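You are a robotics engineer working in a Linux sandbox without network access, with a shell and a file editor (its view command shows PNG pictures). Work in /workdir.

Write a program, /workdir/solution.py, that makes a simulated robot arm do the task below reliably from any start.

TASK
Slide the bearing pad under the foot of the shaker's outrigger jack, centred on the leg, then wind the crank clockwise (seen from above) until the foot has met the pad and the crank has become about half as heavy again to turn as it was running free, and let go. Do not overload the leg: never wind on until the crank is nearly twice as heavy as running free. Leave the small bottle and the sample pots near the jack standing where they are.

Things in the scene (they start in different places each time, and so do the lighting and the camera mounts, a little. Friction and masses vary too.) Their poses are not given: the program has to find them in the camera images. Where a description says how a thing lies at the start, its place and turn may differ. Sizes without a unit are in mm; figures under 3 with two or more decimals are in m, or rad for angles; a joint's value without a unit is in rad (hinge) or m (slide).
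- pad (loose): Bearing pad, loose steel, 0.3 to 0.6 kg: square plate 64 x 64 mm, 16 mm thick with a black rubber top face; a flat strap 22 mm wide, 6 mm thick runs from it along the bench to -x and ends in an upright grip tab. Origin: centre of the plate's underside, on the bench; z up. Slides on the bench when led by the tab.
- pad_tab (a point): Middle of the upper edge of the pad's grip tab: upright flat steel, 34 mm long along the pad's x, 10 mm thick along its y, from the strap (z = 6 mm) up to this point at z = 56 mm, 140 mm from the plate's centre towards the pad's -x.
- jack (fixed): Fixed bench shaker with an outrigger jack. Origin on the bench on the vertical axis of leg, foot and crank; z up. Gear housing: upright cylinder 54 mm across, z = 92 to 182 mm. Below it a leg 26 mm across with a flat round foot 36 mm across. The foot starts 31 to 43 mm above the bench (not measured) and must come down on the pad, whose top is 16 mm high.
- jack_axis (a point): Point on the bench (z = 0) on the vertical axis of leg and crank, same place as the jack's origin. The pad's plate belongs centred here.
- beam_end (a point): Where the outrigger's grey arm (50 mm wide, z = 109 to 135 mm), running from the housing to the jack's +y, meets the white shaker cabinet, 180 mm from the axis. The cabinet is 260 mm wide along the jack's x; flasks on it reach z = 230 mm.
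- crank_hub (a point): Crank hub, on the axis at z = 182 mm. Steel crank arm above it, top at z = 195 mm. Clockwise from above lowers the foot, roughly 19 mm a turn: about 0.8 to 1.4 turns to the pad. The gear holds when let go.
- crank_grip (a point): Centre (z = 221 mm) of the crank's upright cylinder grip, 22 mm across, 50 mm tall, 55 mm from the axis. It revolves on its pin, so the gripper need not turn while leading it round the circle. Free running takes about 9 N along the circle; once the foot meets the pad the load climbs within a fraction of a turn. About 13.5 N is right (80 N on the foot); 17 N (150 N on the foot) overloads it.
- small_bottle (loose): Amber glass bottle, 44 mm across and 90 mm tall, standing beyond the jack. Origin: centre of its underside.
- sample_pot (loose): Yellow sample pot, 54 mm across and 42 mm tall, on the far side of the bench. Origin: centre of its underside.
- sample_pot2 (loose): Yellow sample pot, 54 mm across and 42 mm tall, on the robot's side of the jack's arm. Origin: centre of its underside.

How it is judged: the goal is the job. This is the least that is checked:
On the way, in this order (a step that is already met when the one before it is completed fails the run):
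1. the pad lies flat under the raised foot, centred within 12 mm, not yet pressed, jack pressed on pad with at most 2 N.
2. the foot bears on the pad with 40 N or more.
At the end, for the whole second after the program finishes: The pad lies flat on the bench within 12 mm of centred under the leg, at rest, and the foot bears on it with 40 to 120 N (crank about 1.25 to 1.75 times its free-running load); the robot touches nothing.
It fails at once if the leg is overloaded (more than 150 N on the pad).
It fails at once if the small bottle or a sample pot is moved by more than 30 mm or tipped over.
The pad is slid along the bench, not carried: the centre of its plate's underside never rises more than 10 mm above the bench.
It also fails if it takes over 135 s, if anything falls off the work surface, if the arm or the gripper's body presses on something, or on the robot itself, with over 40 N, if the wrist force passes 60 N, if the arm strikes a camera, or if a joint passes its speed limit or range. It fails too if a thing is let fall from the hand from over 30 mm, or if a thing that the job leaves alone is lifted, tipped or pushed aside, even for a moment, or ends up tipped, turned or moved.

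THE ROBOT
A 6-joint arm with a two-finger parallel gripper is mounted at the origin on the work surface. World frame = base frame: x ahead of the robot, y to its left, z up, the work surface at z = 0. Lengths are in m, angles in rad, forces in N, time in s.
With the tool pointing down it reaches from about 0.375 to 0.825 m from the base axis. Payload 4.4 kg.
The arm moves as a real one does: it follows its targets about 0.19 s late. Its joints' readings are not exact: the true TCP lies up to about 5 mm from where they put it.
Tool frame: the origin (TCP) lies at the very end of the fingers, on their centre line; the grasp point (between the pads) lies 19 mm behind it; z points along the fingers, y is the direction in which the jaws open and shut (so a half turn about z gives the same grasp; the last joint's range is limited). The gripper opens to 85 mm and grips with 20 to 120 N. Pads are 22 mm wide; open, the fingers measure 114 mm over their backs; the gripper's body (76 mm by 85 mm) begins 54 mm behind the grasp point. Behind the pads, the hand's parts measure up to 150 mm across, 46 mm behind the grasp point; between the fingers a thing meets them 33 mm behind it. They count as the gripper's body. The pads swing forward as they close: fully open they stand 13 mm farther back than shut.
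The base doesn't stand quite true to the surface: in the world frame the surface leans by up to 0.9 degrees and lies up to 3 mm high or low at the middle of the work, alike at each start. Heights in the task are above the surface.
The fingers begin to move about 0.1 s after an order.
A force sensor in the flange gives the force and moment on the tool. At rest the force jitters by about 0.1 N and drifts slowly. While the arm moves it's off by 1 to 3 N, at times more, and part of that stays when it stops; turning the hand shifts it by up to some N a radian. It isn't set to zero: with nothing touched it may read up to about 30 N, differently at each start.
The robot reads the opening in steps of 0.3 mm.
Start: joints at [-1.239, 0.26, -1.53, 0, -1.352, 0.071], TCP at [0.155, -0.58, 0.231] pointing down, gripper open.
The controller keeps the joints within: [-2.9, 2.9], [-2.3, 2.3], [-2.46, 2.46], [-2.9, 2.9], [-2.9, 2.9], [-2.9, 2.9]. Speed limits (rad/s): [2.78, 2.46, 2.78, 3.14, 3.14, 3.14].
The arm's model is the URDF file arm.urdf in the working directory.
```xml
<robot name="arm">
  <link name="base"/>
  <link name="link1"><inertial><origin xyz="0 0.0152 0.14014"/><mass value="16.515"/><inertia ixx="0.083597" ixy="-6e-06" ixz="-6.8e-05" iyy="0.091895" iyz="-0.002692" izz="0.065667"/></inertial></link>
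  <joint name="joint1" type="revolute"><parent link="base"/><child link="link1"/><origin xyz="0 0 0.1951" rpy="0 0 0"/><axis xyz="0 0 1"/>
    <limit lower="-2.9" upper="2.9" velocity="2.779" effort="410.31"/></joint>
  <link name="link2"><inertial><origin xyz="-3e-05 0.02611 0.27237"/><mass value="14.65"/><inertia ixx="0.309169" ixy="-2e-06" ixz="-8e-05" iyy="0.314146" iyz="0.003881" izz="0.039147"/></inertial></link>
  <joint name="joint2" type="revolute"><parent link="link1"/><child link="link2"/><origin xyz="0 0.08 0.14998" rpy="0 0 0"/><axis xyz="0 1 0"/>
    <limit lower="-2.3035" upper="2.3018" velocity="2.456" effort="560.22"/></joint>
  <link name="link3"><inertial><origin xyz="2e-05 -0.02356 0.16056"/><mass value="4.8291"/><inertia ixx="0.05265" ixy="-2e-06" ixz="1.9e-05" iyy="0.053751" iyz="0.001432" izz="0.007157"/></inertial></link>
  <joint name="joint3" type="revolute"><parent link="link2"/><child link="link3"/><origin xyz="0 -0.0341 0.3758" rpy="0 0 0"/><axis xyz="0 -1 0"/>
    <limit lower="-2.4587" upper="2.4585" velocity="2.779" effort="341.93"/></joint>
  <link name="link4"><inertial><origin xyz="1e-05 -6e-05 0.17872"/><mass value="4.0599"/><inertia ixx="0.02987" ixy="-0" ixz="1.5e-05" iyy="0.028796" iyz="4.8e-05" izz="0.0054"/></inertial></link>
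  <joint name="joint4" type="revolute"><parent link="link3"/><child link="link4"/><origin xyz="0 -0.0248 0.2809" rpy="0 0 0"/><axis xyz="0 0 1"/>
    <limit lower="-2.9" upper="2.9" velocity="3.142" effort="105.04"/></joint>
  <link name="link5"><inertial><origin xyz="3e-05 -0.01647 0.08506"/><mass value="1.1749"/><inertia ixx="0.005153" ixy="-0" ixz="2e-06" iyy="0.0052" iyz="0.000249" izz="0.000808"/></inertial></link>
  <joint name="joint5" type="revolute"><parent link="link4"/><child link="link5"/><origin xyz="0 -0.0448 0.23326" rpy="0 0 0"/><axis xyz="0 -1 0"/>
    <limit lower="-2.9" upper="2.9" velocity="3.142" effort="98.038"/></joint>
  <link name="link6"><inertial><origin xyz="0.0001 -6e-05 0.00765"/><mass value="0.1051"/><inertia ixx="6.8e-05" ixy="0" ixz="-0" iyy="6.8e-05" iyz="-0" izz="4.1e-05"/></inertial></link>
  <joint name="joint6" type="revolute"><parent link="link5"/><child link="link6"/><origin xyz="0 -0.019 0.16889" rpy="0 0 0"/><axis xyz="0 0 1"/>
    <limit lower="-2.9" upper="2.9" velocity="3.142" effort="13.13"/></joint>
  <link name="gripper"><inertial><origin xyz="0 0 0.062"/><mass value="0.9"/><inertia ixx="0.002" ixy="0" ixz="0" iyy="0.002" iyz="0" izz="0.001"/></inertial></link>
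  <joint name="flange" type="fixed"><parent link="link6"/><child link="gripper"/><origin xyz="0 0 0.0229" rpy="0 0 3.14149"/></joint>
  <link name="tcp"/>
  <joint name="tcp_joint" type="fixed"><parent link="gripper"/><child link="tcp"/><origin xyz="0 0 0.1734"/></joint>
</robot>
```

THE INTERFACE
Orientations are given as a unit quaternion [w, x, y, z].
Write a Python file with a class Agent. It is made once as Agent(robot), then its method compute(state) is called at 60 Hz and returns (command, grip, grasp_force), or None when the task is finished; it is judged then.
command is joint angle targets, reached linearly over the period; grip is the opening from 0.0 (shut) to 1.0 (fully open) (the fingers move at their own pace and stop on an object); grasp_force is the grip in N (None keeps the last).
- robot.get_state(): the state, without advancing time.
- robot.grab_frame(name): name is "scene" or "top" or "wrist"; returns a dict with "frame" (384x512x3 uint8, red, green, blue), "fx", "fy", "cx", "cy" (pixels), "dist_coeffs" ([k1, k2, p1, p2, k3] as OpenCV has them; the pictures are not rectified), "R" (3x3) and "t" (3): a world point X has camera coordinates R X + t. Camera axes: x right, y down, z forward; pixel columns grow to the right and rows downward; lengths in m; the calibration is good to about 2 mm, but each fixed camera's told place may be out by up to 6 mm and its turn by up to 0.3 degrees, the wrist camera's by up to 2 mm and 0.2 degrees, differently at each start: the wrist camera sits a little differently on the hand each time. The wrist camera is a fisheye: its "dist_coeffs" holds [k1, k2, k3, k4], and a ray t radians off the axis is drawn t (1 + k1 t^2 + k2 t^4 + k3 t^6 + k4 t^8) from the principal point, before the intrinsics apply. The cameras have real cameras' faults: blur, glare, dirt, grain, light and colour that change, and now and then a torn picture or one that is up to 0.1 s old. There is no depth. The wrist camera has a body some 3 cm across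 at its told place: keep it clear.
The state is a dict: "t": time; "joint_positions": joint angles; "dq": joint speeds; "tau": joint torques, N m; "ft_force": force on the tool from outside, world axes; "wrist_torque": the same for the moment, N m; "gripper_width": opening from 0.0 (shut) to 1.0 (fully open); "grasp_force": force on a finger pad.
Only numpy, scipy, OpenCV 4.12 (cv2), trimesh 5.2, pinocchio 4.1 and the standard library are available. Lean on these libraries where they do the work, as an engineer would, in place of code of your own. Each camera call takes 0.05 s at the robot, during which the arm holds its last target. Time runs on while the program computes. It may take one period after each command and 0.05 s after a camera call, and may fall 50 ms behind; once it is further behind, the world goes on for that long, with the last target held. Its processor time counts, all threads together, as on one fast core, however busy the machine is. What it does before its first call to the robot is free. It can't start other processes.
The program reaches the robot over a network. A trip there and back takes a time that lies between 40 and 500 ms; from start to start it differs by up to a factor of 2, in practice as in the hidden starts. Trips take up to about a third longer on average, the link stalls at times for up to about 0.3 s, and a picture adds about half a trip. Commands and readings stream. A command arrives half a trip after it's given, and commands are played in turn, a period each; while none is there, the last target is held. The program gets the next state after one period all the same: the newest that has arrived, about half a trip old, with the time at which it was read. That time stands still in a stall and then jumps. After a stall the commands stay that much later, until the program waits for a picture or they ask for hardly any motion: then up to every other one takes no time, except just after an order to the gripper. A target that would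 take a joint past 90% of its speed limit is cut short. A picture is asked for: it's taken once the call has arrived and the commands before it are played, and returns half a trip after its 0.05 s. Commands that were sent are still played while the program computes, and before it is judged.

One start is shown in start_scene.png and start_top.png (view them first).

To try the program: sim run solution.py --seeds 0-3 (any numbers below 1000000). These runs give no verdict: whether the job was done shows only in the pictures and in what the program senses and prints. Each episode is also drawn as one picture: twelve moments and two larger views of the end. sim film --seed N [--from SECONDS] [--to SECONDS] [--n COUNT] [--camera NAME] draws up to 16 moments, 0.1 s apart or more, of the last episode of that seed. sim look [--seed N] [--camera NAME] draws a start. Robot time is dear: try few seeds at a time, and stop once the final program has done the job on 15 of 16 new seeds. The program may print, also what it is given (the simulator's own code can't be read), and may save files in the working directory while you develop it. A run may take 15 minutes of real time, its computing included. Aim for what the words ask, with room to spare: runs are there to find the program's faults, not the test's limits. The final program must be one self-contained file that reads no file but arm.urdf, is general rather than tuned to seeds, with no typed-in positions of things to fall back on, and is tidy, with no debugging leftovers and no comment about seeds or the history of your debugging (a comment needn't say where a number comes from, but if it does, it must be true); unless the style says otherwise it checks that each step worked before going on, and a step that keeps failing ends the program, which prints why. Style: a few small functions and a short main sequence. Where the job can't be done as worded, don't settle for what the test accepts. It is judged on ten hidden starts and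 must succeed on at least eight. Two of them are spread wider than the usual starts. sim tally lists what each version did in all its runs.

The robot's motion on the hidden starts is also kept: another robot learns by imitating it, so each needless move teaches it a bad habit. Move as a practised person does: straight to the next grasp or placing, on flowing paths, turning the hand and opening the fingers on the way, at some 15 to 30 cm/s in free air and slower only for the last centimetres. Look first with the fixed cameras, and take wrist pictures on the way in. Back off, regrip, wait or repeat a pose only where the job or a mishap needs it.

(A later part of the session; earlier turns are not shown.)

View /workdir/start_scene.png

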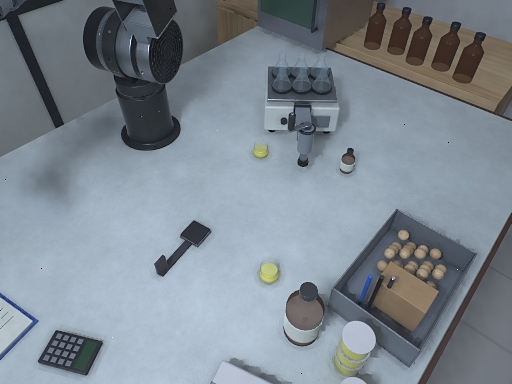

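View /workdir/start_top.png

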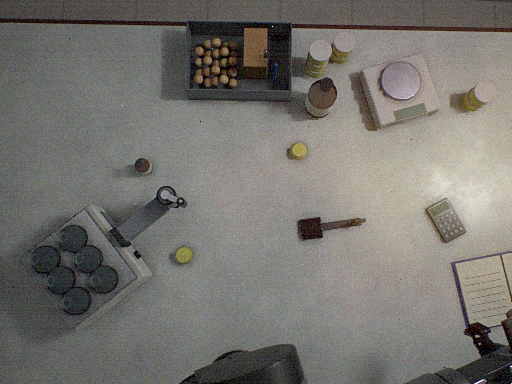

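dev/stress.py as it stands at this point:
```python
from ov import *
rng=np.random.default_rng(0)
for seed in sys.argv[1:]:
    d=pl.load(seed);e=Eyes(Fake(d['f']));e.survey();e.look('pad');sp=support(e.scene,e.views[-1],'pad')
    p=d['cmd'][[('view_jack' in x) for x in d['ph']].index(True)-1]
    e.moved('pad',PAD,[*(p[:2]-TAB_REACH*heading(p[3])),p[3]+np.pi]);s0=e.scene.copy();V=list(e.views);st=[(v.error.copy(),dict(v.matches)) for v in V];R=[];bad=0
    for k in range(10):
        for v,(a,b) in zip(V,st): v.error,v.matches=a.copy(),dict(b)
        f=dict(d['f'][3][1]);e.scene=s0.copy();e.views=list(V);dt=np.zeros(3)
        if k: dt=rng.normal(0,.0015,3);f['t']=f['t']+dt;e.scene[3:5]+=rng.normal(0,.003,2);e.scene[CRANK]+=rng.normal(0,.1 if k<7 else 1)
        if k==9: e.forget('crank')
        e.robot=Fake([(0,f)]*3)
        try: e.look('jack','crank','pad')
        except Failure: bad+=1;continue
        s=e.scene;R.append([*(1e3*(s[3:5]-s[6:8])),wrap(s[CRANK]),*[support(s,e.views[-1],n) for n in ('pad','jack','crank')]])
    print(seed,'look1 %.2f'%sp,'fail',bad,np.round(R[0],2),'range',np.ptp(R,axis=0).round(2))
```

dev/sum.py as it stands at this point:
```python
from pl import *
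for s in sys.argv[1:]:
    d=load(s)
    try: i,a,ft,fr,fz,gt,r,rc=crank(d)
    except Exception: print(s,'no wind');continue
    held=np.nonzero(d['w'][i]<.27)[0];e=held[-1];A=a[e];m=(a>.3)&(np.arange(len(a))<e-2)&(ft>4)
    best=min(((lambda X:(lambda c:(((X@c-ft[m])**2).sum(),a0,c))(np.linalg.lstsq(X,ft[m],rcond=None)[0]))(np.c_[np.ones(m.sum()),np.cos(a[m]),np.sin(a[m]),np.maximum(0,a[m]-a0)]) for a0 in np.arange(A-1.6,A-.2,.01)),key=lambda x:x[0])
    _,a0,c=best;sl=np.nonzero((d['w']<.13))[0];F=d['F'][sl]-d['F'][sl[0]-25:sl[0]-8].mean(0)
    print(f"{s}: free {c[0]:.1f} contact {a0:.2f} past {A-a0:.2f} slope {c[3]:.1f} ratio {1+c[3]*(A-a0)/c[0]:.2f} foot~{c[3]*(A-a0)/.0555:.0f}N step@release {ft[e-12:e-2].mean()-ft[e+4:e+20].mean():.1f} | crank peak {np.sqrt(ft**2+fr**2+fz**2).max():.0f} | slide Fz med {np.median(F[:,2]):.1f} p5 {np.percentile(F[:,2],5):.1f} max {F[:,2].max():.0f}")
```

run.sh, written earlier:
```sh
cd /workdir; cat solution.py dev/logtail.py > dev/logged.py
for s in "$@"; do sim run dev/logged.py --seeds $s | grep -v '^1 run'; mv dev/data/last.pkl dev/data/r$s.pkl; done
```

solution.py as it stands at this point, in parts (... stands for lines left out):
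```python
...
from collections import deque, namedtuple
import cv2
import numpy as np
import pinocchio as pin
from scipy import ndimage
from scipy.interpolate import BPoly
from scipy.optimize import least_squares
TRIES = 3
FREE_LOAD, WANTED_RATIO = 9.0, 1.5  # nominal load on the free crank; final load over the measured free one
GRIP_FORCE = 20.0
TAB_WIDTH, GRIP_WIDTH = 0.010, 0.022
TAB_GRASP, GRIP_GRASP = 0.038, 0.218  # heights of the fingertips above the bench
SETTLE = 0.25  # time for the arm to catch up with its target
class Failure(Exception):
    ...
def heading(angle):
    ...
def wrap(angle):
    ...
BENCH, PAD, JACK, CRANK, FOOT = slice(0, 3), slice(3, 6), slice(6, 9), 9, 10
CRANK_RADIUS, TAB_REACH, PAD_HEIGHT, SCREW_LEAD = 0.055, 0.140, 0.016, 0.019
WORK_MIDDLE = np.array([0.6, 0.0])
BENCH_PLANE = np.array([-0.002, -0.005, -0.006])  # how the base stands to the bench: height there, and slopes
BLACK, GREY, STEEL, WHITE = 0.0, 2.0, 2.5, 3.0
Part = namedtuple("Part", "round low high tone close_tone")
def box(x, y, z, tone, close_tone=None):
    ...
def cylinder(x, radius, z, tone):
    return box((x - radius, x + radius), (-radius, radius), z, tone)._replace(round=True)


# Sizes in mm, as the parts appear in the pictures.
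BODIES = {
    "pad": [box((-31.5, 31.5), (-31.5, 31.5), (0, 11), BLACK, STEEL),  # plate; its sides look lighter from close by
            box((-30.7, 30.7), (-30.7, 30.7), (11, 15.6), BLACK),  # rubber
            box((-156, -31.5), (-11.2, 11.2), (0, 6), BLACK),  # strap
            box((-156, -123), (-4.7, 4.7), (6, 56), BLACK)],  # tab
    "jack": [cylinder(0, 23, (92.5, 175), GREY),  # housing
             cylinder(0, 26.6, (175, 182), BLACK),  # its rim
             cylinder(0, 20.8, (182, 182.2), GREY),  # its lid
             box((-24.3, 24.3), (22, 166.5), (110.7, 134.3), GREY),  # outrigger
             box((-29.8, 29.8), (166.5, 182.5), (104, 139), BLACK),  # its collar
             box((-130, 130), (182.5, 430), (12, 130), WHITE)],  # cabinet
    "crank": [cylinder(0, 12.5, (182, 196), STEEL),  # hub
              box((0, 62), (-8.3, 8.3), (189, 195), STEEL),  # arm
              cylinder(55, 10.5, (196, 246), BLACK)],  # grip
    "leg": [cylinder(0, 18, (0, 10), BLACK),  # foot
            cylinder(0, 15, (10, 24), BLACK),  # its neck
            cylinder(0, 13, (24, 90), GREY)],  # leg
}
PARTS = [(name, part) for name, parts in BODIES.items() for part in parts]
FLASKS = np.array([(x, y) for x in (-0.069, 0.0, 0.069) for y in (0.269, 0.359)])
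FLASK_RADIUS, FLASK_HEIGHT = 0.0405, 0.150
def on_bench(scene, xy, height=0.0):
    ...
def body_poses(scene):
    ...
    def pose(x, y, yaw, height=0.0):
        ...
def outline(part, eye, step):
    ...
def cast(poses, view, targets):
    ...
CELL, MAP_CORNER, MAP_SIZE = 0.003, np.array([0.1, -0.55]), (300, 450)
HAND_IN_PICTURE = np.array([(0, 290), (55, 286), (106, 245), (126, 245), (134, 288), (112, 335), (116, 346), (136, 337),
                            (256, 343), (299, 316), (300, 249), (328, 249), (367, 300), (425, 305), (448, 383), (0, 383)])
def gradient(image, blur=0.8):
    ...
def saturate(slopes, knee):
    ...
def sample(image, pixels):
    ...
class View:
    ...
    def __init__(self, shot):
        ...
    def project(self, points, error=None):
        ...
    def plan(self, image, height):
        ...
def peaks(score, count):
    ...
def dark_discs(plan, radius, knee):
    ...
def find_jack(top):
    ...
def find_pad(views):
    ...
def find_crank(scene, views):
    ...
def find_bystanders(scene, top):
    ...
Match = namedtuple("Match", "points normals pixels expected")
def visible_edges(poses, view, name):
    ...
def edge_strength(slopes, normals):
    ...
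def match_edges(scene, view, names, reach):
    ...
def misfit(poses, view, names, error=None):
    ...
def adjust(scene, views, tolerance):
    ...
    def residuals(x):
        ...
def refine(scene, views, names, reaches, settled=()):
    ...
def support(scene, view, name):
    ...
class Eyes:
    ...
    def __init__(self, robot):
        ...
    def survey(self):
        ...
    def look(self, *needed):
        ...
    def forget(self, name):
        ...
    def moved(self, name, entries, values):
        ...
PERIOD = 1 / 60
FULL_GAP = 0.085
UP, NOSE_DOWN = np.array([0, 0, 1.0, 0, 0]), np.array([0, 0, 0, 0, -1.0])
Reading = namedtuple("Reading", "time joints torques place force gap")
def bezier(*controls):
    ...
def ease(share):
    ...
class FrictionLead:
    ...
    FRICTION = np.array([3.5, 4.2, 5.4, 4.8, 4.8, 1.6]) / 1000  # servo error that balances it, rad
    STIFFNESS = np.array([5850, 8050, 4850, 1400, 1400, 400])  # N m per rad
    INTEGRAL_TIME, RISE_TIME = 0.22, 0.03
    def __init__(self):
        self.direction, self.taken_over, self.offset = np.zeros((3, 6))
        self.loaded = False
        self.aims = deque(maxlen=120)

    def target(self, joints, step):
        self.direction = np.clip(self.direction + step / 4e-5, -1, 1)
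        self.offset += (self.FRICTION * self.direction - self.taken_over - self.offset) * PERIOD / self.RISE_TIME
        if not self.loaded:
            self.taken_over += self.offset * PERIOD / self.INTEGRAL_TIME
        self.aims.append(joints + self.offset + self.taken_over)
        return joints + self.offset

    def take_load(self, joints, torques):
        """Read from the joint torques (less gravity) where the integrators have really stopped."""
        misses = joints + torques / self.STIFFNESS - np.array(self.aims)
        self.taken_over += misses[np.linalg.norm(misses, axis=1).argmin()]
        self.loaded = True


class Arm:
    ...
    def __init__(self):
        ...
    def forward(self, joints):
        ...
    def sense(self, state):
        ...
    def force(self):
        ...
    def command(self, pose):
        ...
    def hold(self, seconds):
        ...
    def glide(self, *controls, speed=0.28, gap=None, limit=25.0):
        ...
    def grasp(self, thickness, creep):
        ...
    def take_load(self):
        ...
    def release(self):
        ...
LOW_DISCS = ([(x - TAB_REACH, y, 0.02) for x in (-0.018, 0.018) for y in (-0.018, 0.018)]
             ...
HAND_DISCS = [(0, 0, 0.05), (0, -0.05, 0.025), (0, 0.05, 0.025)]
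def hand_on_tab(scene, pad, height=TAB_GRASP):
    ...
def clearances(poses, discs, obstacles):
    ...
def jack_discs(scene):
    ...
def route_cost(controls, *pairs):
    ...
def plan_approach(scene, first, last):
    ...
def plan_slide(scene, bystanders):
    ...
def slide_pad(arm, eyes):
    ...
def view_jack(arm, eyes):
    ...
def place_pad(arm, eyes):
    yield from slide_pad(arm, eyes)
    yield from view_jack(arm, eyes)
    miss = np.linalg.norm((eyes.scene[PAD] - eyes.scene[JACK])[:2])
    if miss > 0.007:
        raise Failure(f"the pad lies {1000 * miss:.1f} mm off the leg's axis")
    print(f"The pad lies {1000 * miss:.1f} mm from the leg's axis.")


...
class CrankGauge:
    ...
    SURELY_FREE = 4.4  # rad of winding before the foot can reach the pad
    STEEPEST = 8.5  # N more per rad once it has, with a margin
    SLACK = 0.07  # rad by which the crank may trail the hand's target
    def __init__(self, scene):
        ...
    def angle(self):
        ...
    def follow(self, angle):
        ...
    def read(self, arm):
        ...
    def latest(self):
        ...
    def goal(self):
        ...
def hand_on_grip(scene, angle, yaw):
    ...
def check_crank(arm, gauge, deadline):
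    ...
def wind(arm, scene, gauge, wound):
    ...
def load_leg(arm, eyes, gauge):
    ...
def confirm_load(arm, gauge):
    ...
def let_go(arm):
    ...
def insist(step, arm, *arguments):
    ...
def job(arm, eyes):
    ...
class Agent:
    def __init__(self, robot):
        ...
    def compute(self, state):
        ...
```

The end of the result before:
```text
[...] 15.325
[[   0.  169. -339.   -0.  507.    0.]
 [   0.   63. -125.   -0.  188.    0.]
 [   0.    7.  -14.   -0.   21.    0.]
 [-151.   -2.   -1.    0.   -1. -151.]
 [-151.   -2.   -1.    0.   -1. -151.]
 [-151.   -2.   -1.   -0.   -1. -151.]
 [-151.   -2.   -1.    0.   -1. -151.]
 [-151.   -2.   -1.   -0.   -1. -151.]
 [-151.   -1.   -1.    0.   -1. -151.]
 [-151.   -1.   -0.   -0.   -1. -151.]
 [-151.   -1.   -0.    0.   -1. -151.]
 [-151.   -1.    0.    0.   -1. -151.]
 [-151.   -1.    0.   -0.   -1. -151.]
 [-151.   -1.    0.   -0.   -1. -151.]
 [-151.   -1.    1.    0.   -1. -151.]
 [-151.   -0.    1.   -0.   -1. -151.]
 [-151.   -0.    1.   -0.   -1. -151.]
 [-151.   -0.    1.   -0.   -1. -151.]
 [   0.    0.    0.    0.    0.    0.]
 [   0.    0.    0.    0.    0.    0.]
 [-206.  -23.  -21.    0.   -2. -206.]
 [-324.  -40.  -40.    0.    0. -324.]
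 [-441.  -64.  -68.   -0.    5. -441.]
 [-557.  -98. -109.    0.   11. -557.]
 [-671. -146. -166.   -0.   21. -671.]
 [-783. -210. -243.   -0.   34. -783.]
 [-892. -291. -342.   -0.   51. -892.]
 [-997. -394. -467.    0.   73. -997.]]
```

```bash
cd /workdir; python - <<'E'
s=open('solution.py').read()
s=s.replace("self.aims = deque","self.history = deque").replace("self.aims.append(joints + self.offset + self.taken_over)","self.history.append((joints + self.offset, self.taken_over.copy()))")
s=s.replace('''        misses = joints + torques / self.STIFFNESS - np.array(self.aims)
        self.taken_over += misses[np.linalg.norm(misses, axis=1).argmin()]
''','''        targets, expected = np.swapaxes(self.history, 0, 1)
        found = joints + torques / self.STIFFNESS - targets
        self.taken_over = found[np.linalg.norm(found - expected, axis=1).argmin()]
''')
s=s.replace('''              cylinder(55, 10.5, (196, 246), BLACK)],  # grip
''','''              cylinder(55, 10.5, (196.5, 246.4), BLACK),  # grip
              cylinder(55, 4.5, (252, 252.3), STEEL)],  # head of its pin
''')
s=s.replace("if miss > 0.007:","if miss > 0.0075:")
open('solution.py','w').write(s)
E
python dev/stress.py 4 2 11 13 0 9 1 21 22 23 43 35 42; python dev/mg.py | grep -c FAIL; bash dev/run.sh 42 51; python dev/sum.py 42 51; awk 'length>120{print FILENAME":"FNR": "length}' solution.py; wc solution.py
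```

```bash
cd /workdir; sed -n '1,75p;370,800p' solution.py | cut -c1-140
```

```text
4 look1 0.77 fail 0 [-2.74  2.76 -2.51  0.73  0.79  0.76] range [0.05 0.18 0.   0.01 0.01 0.03]
2 look1 0.89 fail 0 [-3.62  3.2  -2.47  0.91  0.7   0.76] range [1.01 0.88 0.01 0.02 0.04 0.02]
11 look1 0.84 fail 0 [-5.27  2.27 -0.72  0.74  0.85  0.88] range [0.3  0.13 0.   0.01 0.03 0.01]
13 look1 0.89 fail 0 [-5.9   2.12 -0.27  0.88  0.65  0.7 ] range [0.31 0.5  0.01 0.01 0.01 0.02]
0 look1 0.85 fail 0 [-3.24  0.63  2.92  0.9   0.8   0.91] range [0.14 0.42 0.   0.01 0.02 0.01]
9 look1 0.91 fail 0 [ 0.21 -0.74 -2.62  0.86  0.82  0.84] range [0.21 0.76 0.01 0.01 0.02 0.01]
1 look1 0.85 fail 0 [-0.47  4.07 -0.74  0.84  0.67  0.76] range [0.37 0.51 0.01 0.1  0.02 0.02]
21 look1 0.76 fail 0 [-2.46 -0.19 -2.54  0.67  0.83  0.88] range [0.11 0.43 0.01 0.03 0.01 0.02]
22 look1 0.71 fail 0 [-1.3  -0.15 -1.3   0.65  0.91  0.77] range [0.05 0.46 0.   0.01 0.01 0.03]
23 look1 0.97 fail 0 [-3.38 -1.86 -2.5   0.73  0.8   0.75] range [0.09 0.43 0.   0.03 0.01 0.02]
43 look1 0.92 fail 0 [ 2.16  0.04 -1.87  0.91  0.79  0.88] range [0.34 0.45 0.   0.01 0.01 0.01]
35 look1 0.86 fail 0 [-2.84  1.68  0.57  0.76  0.86  0.69] range [0.48 0.79 0.   0.02 0.01 0.03]
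42 look1 0.78 fail 0 [0.16 0.22 0.02 0.74 0.87 0.79] range [0.12 0.21 0.   0.01 0.01 0.  ]
0
seed 42: ran (31.82 s, 0.8 s of it while the program computed)
  peaks (forces smoothed over 0.04 s; joint_speed as a share of its limit): {'wrist_N': 22.62, 'joint_speed': 0.21}
  printed:
    survey [-0.0018 -0.0055 -0.0065  0.6981 -0.0965  1.3899  0.5647  0.0184  0.1085  0.0209  0.0426]
    look   [-0.0009 -0.0057 -0.0071  0.6942 -0.0981  1.3929  0.5613  0.0166  0.1097  0.0221  0.0429] [ 0.3  0.2 -0.2  0.1  0.  -0.3] [0.81 0.   0.   0.  ]
    turn 0.00 bow 0.000 clear 0.035
    look   [-0.0006 -0.006  -0.007   0.5617  0.0155  1.3906  0.5614  0.0152  0.1053  0.0225  0.0425] [ 0.3  0.2  0.5  0.1 -0.1 -0.4] [0.73 0.86 0.78 0.  ]
    The pad lies 0.5 mm from the leg's axis.
    integrator fix [-1.2  7.1 -0.1  2.6  4.2 -1.4]
    After 1.50 turns the crank took 1.48 times its free 9.3 N.
seed 42 drawn, picture: /workdir/pics/film_62_42.png
seed 51: ran (26.29 s, 0.71 s of it while the program computed)
  peaks (forces smoothed over 0.04 s; joint_speed as a share of its limit): {'wrist_N': 22.36, 'joint_speed': 0.29}
  printed:
    survey [-0.0022 -0.0051 -0.0062  0.4797 -0.2711  1.1772  0.5441 -0.0481 -0.4208  2.99    0.0354]
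    look   [-0.0023 -0.0047 -0.006   0.4831 -0.2746  1.1796  0.5472 -0.0515 -0.4213  2.99    0.035 ] [-0.3 -0.3 -0.2 -0.2 -0.1 -0. ] [0.79 0.   0.   0.  ]
    turn 0.00 bow 0.000 clear 0.082
    look   [-0.0018 -0.0045 -0.0078  0.5465 -0.0528  1.1772  0.547  -0.053  -0.4201  2.9918  0.0357] [ 1.  -0.9 -0.3 -0.2 -0.1 -0.1] [0.74 0.87 0.8  0.  ]
    The pad lies 0.5 mm from the leg's axis.
    integrator fix [ 0.4 -5.4 -3.9  1.2 -0.1  0.1]
    After 1.05 turns the crank took 1.46 times its free 9.4 N.
seed 51 drawn, picture: /workdir/pics/film_63_51.png
42: free 9.3 contact 8.73 past 0.75 slope 6.1 ratio 1.49 foot~82N step@release 13.8 | crank peak 22 | slide Fz med -0.2 p5 -1.9 max 11
51: free 9.4 contact 5.94 past 0.77 slope 5.9 ratio 1.48 foot~82N step@release 13.7 | crank peak 23 | slide Fz med 0.6 p5 -1.6 max 3
solution.py:145: 122
solution.py:309: 121
solution.py:400: 121
solution.py:756: 121
  802  4817 39304 solution.py
```

```text
"""Slide the bearing pad under the jack's foot, then wind the crank until it is half as heavy again.

The fixed cameras find pad and jack; a solid model of both is fitted to the edges in their pictures and
in one wrist picture before each grasp. The load on the crank is read from the wrist's force sensor.
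"""
from collections import deque, namedtuple

import cv2
import numpy as np
import pinocchio as pin
from scipy import ndimage
from scipy.interpolate import BPoly
from scipy.optimize import least_squares

TRIES = 3
FREE_LOAD, WANTED_RATIO = 9.0, 1.5  # nominal load on the free crank; final load over the measured free one
GRIP_FORCE = 20.0
TAB_WIDTH, GRIP_WIDTH = 0.010, 0.022
TAB_GRASP, GRIP_GRASP = 0.038, 0.218  # heights of the fingertips above the bench
SETTLE = 0.25  # time for the arm to catch up with its target


class Failure(Exception):
    """A step did not work; the message says why."""


def heading(angle):
    return np.stack([np.cos(angle), np.sin(angle)], axis=-1)


def wrap(angle):
    return (angle + np.pi) % (2 * np.pi) - np.pi


# ---------------------------------------------------------------- model of the scene

# The scene is one vector: bench height and slopes; x, y, yaw of pad and jack; crank angle; foot height.
BENCH, PAD, JACK, CRANK, FOOT = slice(0, 3), slice(3, 6), slice(6, 9), 9, 10
CRANK_RADIUS, TAB_REACH, PAD_HEIGHT, SCREW_LEAD = 0.055, 0.140, 0.016, 0.019
WORK_MIDDLE = np.array([0.6, 0.0])
BENCH_PLANE = np.array([-0.002, -0.005, -0.006])  # how the base stands to the bench: height there, and slopes
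BLACK, GREY, STEEL, WHITE = 0.0, 2.0, 2.5, 3.0

Part = namedtuple("Part", "round low high tone close_tone")


def box(x, y, z, tone, close_tone=None):
    return Part(False, *np.transpose([x, y, z]) / 1000, tone, close_tone or tone)


def cylinder(x, radius, z, tone):
    return box((x - radius, x + radius), (-radius, radius), z, tone)._replace(round=True)


# Sizes in mm, as the parts appear in the pictures.
BODIES = {
    "pad": [box((-31.5, 31.5), (-31.5, 31.5), (0, 11), BLACK, STEEL),  # plate; its sides look lighter from close by
            box((-30.7, 30.7), (-30.7, 30.7), (11, 15.6), BLACK),  # rubber
            box((-156, -31.5), (-11.2, 11.2), (0, 6), BLACK),  # strap
            box((-156, -123), (-4.7, 4.7), (6, 56), BLACK)],  # tab
    "jack": [cylinder(0, 23, (92.5, 175), GREY),  # housing
             cylinder(0, 26.6, (175, 182), BLACK),  # its rim
             cylinder(0, 20.8, (182, 182.2), GREY),  # its lid
             box((-24.3, 24.3), (22, 166.5), (110.7, 134.3), GREY),  # outrigger
             box((-29.8, 29.8), (166.5, 182.5), (104, 139), BLACK),  # its collar
             box((-130, 130), (182.5, 430), (12, 130), WHITE)],  # cabinet
    "crank": [cylinder(0, 12.5, (182, 196), STEEL),  # hub
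              box((0, 62), (-8.3, 8.3), (189, 195), STEEL),  # arm
              cylinder(55, 10.5, (196.5, 246.4), BLACK),  # grip
              cylinder(55, 4.5, (252, 252.3), STEEL)],  # head of its pin
    "leg": [cylinder(0, 18, (0, 10), BLACK),  # foot
            cylinder(0, 15, (10, 24), BLACK),  # its neck
            cylinder(0, 13, (24, 90), GREY)],  # leg
}
PARTS = [(name, part) for name, parts in BODIES.items() for part in parts]

def refine(scene, views, names, reaches, settled=()):
    for reach in reaches:
        for view in views:
            match_edges(scene, view, names, reach)
        scene = adjust(scene, [*views, *settled], 0.5 + reach / 6)
    return scene


def support(scene, view, name):
    """Share of a body's expected edges that the picture confirms."""
    close = abs(misfit(body_poses(scene), view, [name])) < 1
    return close.sum() / view.matches[name].expected if name in view.matches else 0.0


class Eyes:
    """Keeps the best estimate of the scene and the views that it rests on."""

    def __init__(self, robot):
        self.robot, self.scene, self.views = robot, None, []

    def survey(self):
        """Find pad and jack with the two fixed cameras."""
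        for _ in range(TRIES):
            views = [View(self.robot.grab_frame(name)) for name in ("top", "scene")]
            scene = np.concatenate([BENCH_PLANE, find_pad(views), find_jack(views[0]), [0.0, 0.037]])
            scene[CRANK] = find_crank(scene, views)
            scene = refine(scene, views, ["pad", "jack", "leg"], [7])
            scene[CRANK] = find_crank(scene, views)
            self.scene, self.views = refine(scene, views, BODIES, [2, 0, 0]), views
            shares = np.array([[support(self.scene, view, name) for view in views] for name in ("pad", "jack", "crank")])
            if shares.mean(axis=1).min() > 0.3 and shares.mean(axis=0).min() > 0.45:
                return
        raise Failure("the fixed cameras do not show the pad and the jack")

    def look(self, *needed):
        """Refine the scene with a wrist picture that confirms the needed bodies."""
        for _ in range(TRIES):
            view = View(self.robot.grab_frame("wrist"))
            scene = refine(self.scene, [view], [name for name in needed if name != "crank"], [14, 3], self.views)
            if "crank" in needed:
                scene[CRANK] = find_crank(scene, [view] + [old for old in self.views if "crank" in old.matches])
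                scene = refine(scene, [view], needed, [3], self.views)
            scene = refine(scene, [view], BODIES, [0], self.views)
            if all(support(scene, view, name) > 0.3 for name in needed):
                self.scene, self.views = scene, [*self.views, view]
                return
        raise Failure(f"the wrist camera does not confirm the {', '.join(needed)}")

    def forget(self, name):
        for view in self.views:
            view.matches.pop(name, None)

    def moved(self, name, entries, values):
        """Note where the hand has taken a body; earlier pictures of it no longer count."""
        self.scene[entries] = values
        self.forget(name)


# ---------------------------------------------------------------- arm

PERIOD = 1 / 60
FULL_GAP = 0.085
UP, NOSE_DOWN = np.array([0, 0, 1.0, 0, 0]), np.array([0, 0, 0, 0, -1.0])
Reading = namedtuple("Reading", "time joints torques place force gap")


def bezier(*controls):
    return BPoly(np.array(controls)[:, None], [0, 1])


def ease(share):
    return np.sin(np.pi / 2 * np.clip(share, 0, 1)) ** 2


class FrictionLead:
    """Offsets to the joint targets that carry each servo through its friction when it reverses.

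    In free air the servo's integrator takes the offset over; under a load at the tool it does not.
    """

    FRICTION = np.array([3.5, 4.2, 5.4, 4.8, 4.8, 1.6]) / 1000  # servo error that balances it, rad
    STIFFNESS = np.array([5850, 8050, 4850, 1400, 1400, 400])  # N m per rad
    INTEGRAL_TIME, RISE_TIME = 0.22, 0.03

    def __init__(self):
        self.direction, self.taken_over, self.offset = np.zeros((3, 6))
        self.loaded = False
        self.history = deque(maxlen=120)

    def target(self, joints, step):
        self.direction = np.clip(self.direction + step / 4e-5, -1, 1)
        self.offset += (self.FRICTION * self.direction - self.taken_over - self.offset) * PERIOD / self.RISE_TIME
        if not self.loaded:
            self.taken_over += self.offset * PERIOD / self.INTEGRAL_TIME
        self.history.append((joints + self.offset, self.taken_over.copy()))
        return joints + self.offset

    def take_load(self, joints, torques):
        """Read from the joint torques (less gravity) where the integrators have really stopped."""
        targets, expected = np.swapaxes(self.history, 0, 1)
        found = joints + torques / self.STIFFNESS - targets
        self.taken_over = found[np.linalg.norm(found - expected, axis=1).argmin()]
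        self.loaded = True


class Arm:
    """Streams hand poses (x, y, z, yaw, pitch; fingers down). Its motions are generators of commands."""

    def __init__(self):
        self.model = pin.buildModelFromUrdf("arm.urdf")
        self.data, self.tcp = self.model.createData(), self.model.getFrameId("tcp")
        self.joints = self.pose = self.reading = None
        self.gap, self.readings, self.lead = FULL_GAP, [], FrictionLead()
        self.unloaded = np.zeros(3)

    def forward(self, joints):
        pin.framesForwardKinematics(self.model, self.data, joints)
        return self.data.oMf[self.tcp]

    def sense(self, state):
        joints = np.array(state["joint_positions"])
        hand = self.forward(joints)
        if self.pose is None:
            self.joints, self.unloaded = joints, np.array(state["ft_force"])
            self.pose = np.append(hand.translation, pin.rpy.matrixToRpy(hand.rotation)[[2, 1]])
        if self.reading is None or state["t"] > self.reading.time:
            self.reading = Reading(state["t"], joints, np.array(state["tau"]), hand.translation.copy(),
                                   np.array(state["ft_force"]), FULL_GAP * state["gripper_width"])
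            self.readings.append(self.reading)

    def force(self):
        return np.mean([reading.force for reading in self.readings[-3:]], axis=0) - self.unloaded

    def command(self, pose):
        goal = pin.SE3(pin.rpy.rpyToMatrix(np.pi, pose[4], pose[3]), np.array(pose[:3]))
        joints = self.joints
        for _ in range(3):
            error = pin.log6(self.forward(joints).actInv(goal)).vector
            joints = joints + np.linalg.solve(pin.computeFrameJacobian(self.model, self.data, joints, self.tcp), error)
        if np.linalg.norm(error) > 1e-3 or (abs(joints) > self.model.upperPositionLimit - 0.03).any():
            raise Failure("the path leaves the arm's reach")
        target = self.lead.target(joints, joints - self.joints)
        self.pose, self.joints = np.array(pose), joints
        return target, self.gap / FULL_GAP, GRIP_FORCE

    def hold(self, seconds):
        for _ in range(round(seconds / PERIOD)):
            yield self.command(self.pose)

    def glide(self, *controls, speed=0.28, gap=None, limit=25.0):
        """Follow a Bezier curve from here with a soft arrival, bringing the fingers to a gap on the way."""
        curve, knots = bezier(self.pose, *controls), np.linspace(0, 1, 100)
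        steps = np.linalg.norm(np.diff(curve(knots), axis=0) * [1, 1, 1, 0.15, 0.15], axis=1)
        length = np.append(0, np.cumsum(steps))
        times = np.arange(PERIOD, 0.7 + length[-1] / speed, PERIOD)
        progress = np.cumsum(ease(times / 0.5) * ease(times[::-1] / 0.8))
        progress /= progress[-1]
        poses = curve(np.interp(progress * length[-1], length, knots))
        gaps = np.interp(times / times[-1], [0.15, 0.65], [self.gap, gap or self.gap])
        limit += np.linalg.norm(self.force())
        for pose, self.gap in zip(poses, gaps):
            if np.linalg.norm(self.force()) > limit:
                raise Failure("the hand met an obstacle")
            yield self.command(pose)

    def grasp(self, thickness, creep):
        """Shut the fingers on a thing, halfway through a small creep that takes up the joints' friction."""
        start, gap = self.pose, self.gap
        for share in np.linspace(0, 1, round(1.0 / PERIOD)):
            self.gap = np.interp(share, [0, 0.58], [gap, thickness], right=0.0)
            yield self.command(start + share * creep)
        for _ in range(round(2.0 / PERIOD)):
            gaps = [reading.gap for reading in self.readings[-5:]]
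            if gaps[-1] < thickness + 0.004 and np.ptp(gaps) < 0.0005:
                break
            yield self.command(self.pose)
        if abs(self.reading.gap - thickness) > 0.004:
            raise Failure(f"the fingers shut to {1000 * self.reading.gap:.0f} mm, not {1000 * thickness:.0f} mm")
        self.unloaded = np.mean([r.force for r in self.readings[-300:] if r.gap > gap - 0.006][-15:], axis=0)

    def take_load(self):
        gravity = pin.computeGeneralizedGravity(self.model, self.data, self.reading.joints)
        self.lead.take_load(self.reading.joints, self.reading.torques - gravity)

    def release(self):
        self.gap, self.lead.loaded = min(FULL_GAP, self.reading.gap + 0.028), False
        yield from self.hold(0.25)


# ---------------------------------------------------------------- placing the pad

# Footprints in the hand's frame: plate, strap and fingers near the bench; the gripper's body higher up.
LOW_DISCS = ([(x - TAB_REACH, y, 0.02) for x in (-0.018, 0.018) for y in (-0.018, 0.018)]
             + [(x, 0, 0.015) for x in (-0.09, -0.06, -0.03)] + [(0, y, 0.025) for y in (-0.04, 0, 0.04)])
HAND_DISCS = [(0, 0, 0.05), (0, -0.05, 0.025), (0, 0.05, 0.025)]


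def hand_on_tab(scene, pad, height=TAB_GRASP):
    """Hand pose over the tab, with the camera on the side away from the plate."""
    return np.append(on_bench(scene, pad[:2] - TAB_REACH * heading(pad[2]), height), [wrap(pad[2] - np.pi), 0.0])


def clearances(poses, discs, obstacles):
    """Least gap, for each hand pose and obstacle, to discs (x, y, radius) that move with the hand."""
    x, y, radius = np.transpose(discs)[:, :, None, None]
    centres = poses[:, :2] + x * heading(poses[:, 3]) + y * heading(poses[:, 3] + np.pi / 2)
    distance = np.linalg.norm(centres[:, :, None] - obstacles[:, :2], axis=-1)
    return (distance - radius - obstacles[:, 2]).min(axis=0)


def jack_discs(scene):
    axis = scene[JACK][:2]
    outrigger = axis + np.outer(np.linspace(0, 0.18, 5), heading(scene[JACK][2] + np.pi / 2))
    return np.array([(*xy, 0.027) for xy in outrigger] + [(*(axis + CRANK_RADIUS * heading(scene[CRANK])), 0.011)])


def route_cost(controls, *pairs):
    """Cost of a curve's length and turn, of leaving the easy reach, and of (discs, obstacles) pairs coming close."""
    poses = bezier(*controls)(np.linspace(0, 1, 20))
    gaps = np.hstack([clearances(poses, *pair) for pair in pairs])
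    tightness = np.maximum(0, np.minimum(gaps[0], 0.025) - gaps.min(axis=0))
    overreach = np.maximum(0, abs(np.linalg.norm(poses[:, :2], axis=1) - 0.6) - 0.21)
    length, turn = np.linalg.norm(np.diff(poses[:, :2], axis=0), axis=1).sum(), np.ptp(poses[:, 3])
    return length + 0.12 * turn + 0.1 * turn ** 2 + 1500 * tightness @ tightness + 25 * overreach @ overreach


def plan_approach(scene, first, last):
    """Control poses of a flight that comes down to the last pose, curving only if the jack is in the way."""
    corner = last + max(0.0, first[2] - last[2]) * UP
    routes = [(corner + back * np.append(heading(last[3]), np.zeros(3)), last) for back in (0, 0.05, 0.1, 0.15)]
    return min(routes, key=lambda route: route_cost((first, *route), (HAND_DISCS, jack_discs(scene))))


def plan_slide(scene, bystanders):
    """Control poses of a short slide to the axis, with room around pad and hand."""
    start, axis = scene[PAD], scene[JACK][:2]
    first = hand_on_tab(scene, start)
    sideways = np.array([start[1] - axis[1], axis[0] - start[0], 0, 0, 0])
    ends = [hand_on_tab(scene, np.append(axis, start[2] + turn)) for turn in np.linspace(-1.05, 1.05, 15)]
    routes = [((first + last) / 2 + bow * sideways, last) for last in ends for bow in np.linspace(-0.9, 0.9, 13)]
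    pairs = (LOW_DISCS, bystanders), (HAND_DISCS, jack_discs(scene))
    return min(routes, key=lambda route: route_cost((first, *route), *pairs))


def slide_pad(arm, eyes):
    """Lead the pad to the axis, its tab eased up a little and its plate tipped onto the bench.

    The arm is too stiff to bear straight down on the tab; through the long strap the contact is soft.
    """
    above = hand_on_tab(eyes.scene, eyes.scene[PAD], 0.15) - 0.06 * NOSE_DOWN
    yield from arm.glide(*plan_approach(eyes.scene, arm.pose, above), gap=FULL_GAP)
    yield from arm.hold(SETTLE)
    eyes.look("pad")
    middle, last = plan_slide(eyes.scene, find_bystanders(eyes.scene, eyes.views[0]))
    tab = hand_on_tab(eyes.scene, eyes.scene[PAD]) - 0.003 * UP - 0.06 * NOSE_DOWN
    yield from arm.glide(tab + 0.07 * UP, tab, speed=0.2, gap=0.036)
    yield from arm.grasp(TAB_WIDTH, 0.006 * UP + 0.035 * NOSE_DOWN)
    try:
        yield from arm.glide(middle + 0.0035 * UP, last + 0.002 * UP, speed=0.15, limit=35.0)
    finally:
        eyes.moved("pad", PAD, [*(arm.pose[:2] - TAB_REACH * heading(arm.pose[3])), arm.pose[3] + np.pi])
    yield from arm.hold(SETTLE)
    yield from arm.release()


def view_jack(arm, eyes):
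    """Rise to just short of the crank's grip, where one picture shows crank, housing and pad."""
    scene, back = eyes.scene, heading(arm.pose[3])
    spoke = CRANK_RADIUS * heading(scene[CRANK])
    place = on_bench(scene, scene[JACK][:2] + 0.5 * spoke + (0.025 + 0.3 * spoke @ back) * back, 0.28)
    rise = max(0.0, place[2] - arm.pose[2]) * UP
    yield from arm.glide(arm.pose + 0.9 * rise, arm.pose + 1.1 * rise, [*place, arm.pose[3], 0.0], gap=FULL_GAP)
    yield from arm.hold(SETTLE)
    eyes.look("jack", "crank", "pad")


def place_pad(arm, eyes):
    yield from slide_pad(arm, eyes)
    yield from view_jack(arm, eyes)
    miss = np.linalg.norm((eyes.scene[PAD] - eyes.scene[JACK])[:2])
    if miss > 0.0075:
        raise Failure(f"the pad lies {1000 * miss:.1f} mm off the leg's axis")
    print(f"The pad lies {1000 * miss:.1f} mm from the leg's axis.")


# ---------------------------------------------------------------- winding the crank

class CrankGauge:
    """Follows the load along the crank's circle and tells how far to wind."""

    SURELY_FREE = 4.4  # rad of winding before the foot can reach the pad
    STEEPEST = 8.5  # N more per rad once it has, with a margin
    SLACK = 0.07  # rad by which the crank may trail the hand's target

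    def __init__(self, scene):
        self.start, self.turned = scene[CRANK], 0.0
        self.expected_contact = 2 * np.pi * (scene[FOOT] - PAD_HEIGHT) / SCREW_LEAD
        self.samples, self.baseline = [], None
        self.centre, self.time = None, 0.0

    @property
    def angle(self):
        return self.start - self.turned

    def follow(self, angle):
        self.turned += wrap(self.angle - angle)

    def read(self, arm):
        """Take in the new readings, and fit the free load and the sensor's offset to the free-running ones."""
        for reading in arm.readings[-120:]:
            if reading.time > self.time and reading.gap < GRIP_WIDTH + 0.001:
                x, y, _ = reading.place - self.centre
                self.follow(np.arctan2(y, x))
                self.samples.append((self.turned, (reading.force - arm.unloaded)[:2] @ heading(self.angle + np.pi / 2)))
        self.time = arm.reading.time
        if self.turned > self.SURELY_FREE - 0.5:
            turned, load = np.array(self.samples).T
            free = (turned > 0.3) & (turned < max(self.SURELY_FREE, self.turned - 1.5))
            self.baseline = np.linalg.lstsq(np.insert(heading(turned[free]), 0, 1, axis=1), load[free], rcond=None)[0]

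    def latest(self):
        """Angle wound and load, as a multiple of the free load, over the last moments."""
        if self.baseline is None:
            return self.SURELY_FREE, 1.0
        turned, load = np.median(self.samples[-18:], axis=0)
        return turned, (load - self.baseline[1:] @ heading(turned)) / self.baseline[0]

    def goal(self):
        """How far the crank may be wound on what has been read so far, however late the readings are."""
        turned, ratio = self.latest()
        safe = turned + self.SLACK + (WANTED_RATIO - max(1.0, ratio)) * FREE_LOAD / self.STEEPEST
        return np.clip(max(self.SURELY_FREE + 0.5, self.expected_contact - 0.5), safe, safe + 0.35)


def hand_on_grip(scene, angle, yaw):
    return np.append(on_bench(scene, scene[JACK][:2] + CRANK_RADIUS * heading(angle), GRIP_GRASP), [yaw, 0.0])


def check_crank(arm, gauge, deadline):
    if arm.reading.gap < GRIP_WIDTH - 0.005:
        raise Failure("the crank's grip slipped from the fingers")
    if np.linalg.norm(arm.force()) > 48 or arm.reading.time > deadline:
        raise Failure("the crank binds")
    if gauge.turned > 3.8 * np.pi:
        raise Failure("the crank does not get heavier")


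def wind(arm, scene, gauge, wound):
    """Lead the grip round until the load is right, shifting the circle to shed sideways force."""
    axis = on_bench(scene, scene[JACK][:2], GRIP_GRASP)
    shift, rate, heavy = np.zeros(5), 0.1, False
    gauge.time, deadline = arm.reading.time, arm.reading.time + 35
    while rate > 0 or not heavy:
        gauge.centre = axis + shift[:3]
        gauge.read(arm)
        check_crank(arm, gauge, deadline)
        force, outward = arm.force(), heading(gauge.angle)
        if not arm.lead.loaded and np.linalg.norm(force) > 8:
            arm.take_load()
        shift[:3] += 4e-5 * PERIOD * np.append(force[:2] @ outward * outward, force[2])
        heavy = heavy or gauge.latest()[1] > WANTED_RATIO - 0.08  # the commands under way add the rest
        wanted = 0.0 if heavy else np.clip((gauge.goal() - wound) / 0.3, 0, 1.1 if arm.lead.loaded else 0.15)
        rate = np.clip(wanted, rate - 3 * PERIOD, rate + 1.2 * PERIOD)
        wound += rate * PERIOD
        yield arm.command(hand_on_grip(scene, gauge.start - wound, arm.pose[3]) + shift)


def load_leg(arm, eyes, gauge):
    if "crank" not in eyes.views[-1].matches:
        yield from view_jack(arm, eyes)
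    scene, creep = eyes.scene, 0.05
    gauge.follow(scene[CRANK])
    before, after = (hand_on_grip(scene, scene[CRANK] + turn, arm.pose[3]) for turn in (creep, -creep))
    try:
        yield from arm.glide(before + 0.06 * UP, before + 0.05 * UP, before, speed=0.18, gap=0.048)
        yield from arm.grasp(GRIP_WIDTH, after - before)
        yield from wind(arm, scene, gauge, gauge.turned + creep)
    finally:
        eyes.moved("crank", CRANK, gauge.angle)


def confirm_load(arm, gauge):
    """Check that the fingers have let go, and what the crank took just before they did."""
    gauge.read(arm)
    turned, ratio = gauge.latest()
    print(f"After {turned / (2 * np.pi):.2f} turns the crank took {ratio:.2f} times its free {gauge.baseline[0]:.1f} N.")
    if arm.reading.gap < GRIP_WIDTH + 0.002:
        raise Failure("the fingers have not let go")
    if abs(ratio - WANTED_RATIO) > 0.2:
        raise Failure("the leg's load is not right")


# ---------------------------------------------------------------- main sequence

def let_go(arm):
    yield from arm.release()
    yield from arm.glide(arm.pose + 0.06 * UP)


def insist(step, arm, *arguments):
    """Run a step; after a mishap let go and try again, a few times at most."""
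    for _ in range(TRIES):
        try:
            return (yield from step(arm, *arguments))
        except Failure as mishap:
            print(f"Mishap: {mishap}.")
        yield from let_go(arm)
    raise Failure(f"{step.__name__} failed {TRIES} times")


def job(arm, eyes):
    eyes.survey()
    yield from insist(place_pad, arm, eyes)
    gauge = CrankGauge(eyes.scene)
    yield from insist(load_leg, arm, eyes, gauge)
    yield from let_go(arm)
    confirm_load(arm, gauge)


class Agent:
    def __init__(self, robot):
        cv2.setNumThreads(1)
        self.arm, self.eyes = Arm(), Eyes(robot)
        self.steps = job(self.arm, self.eyes)

    def compute(self, state):
        self.arm.sense(state)
        try:
            return next(self.steps, None)
        except Failure as failure:
```

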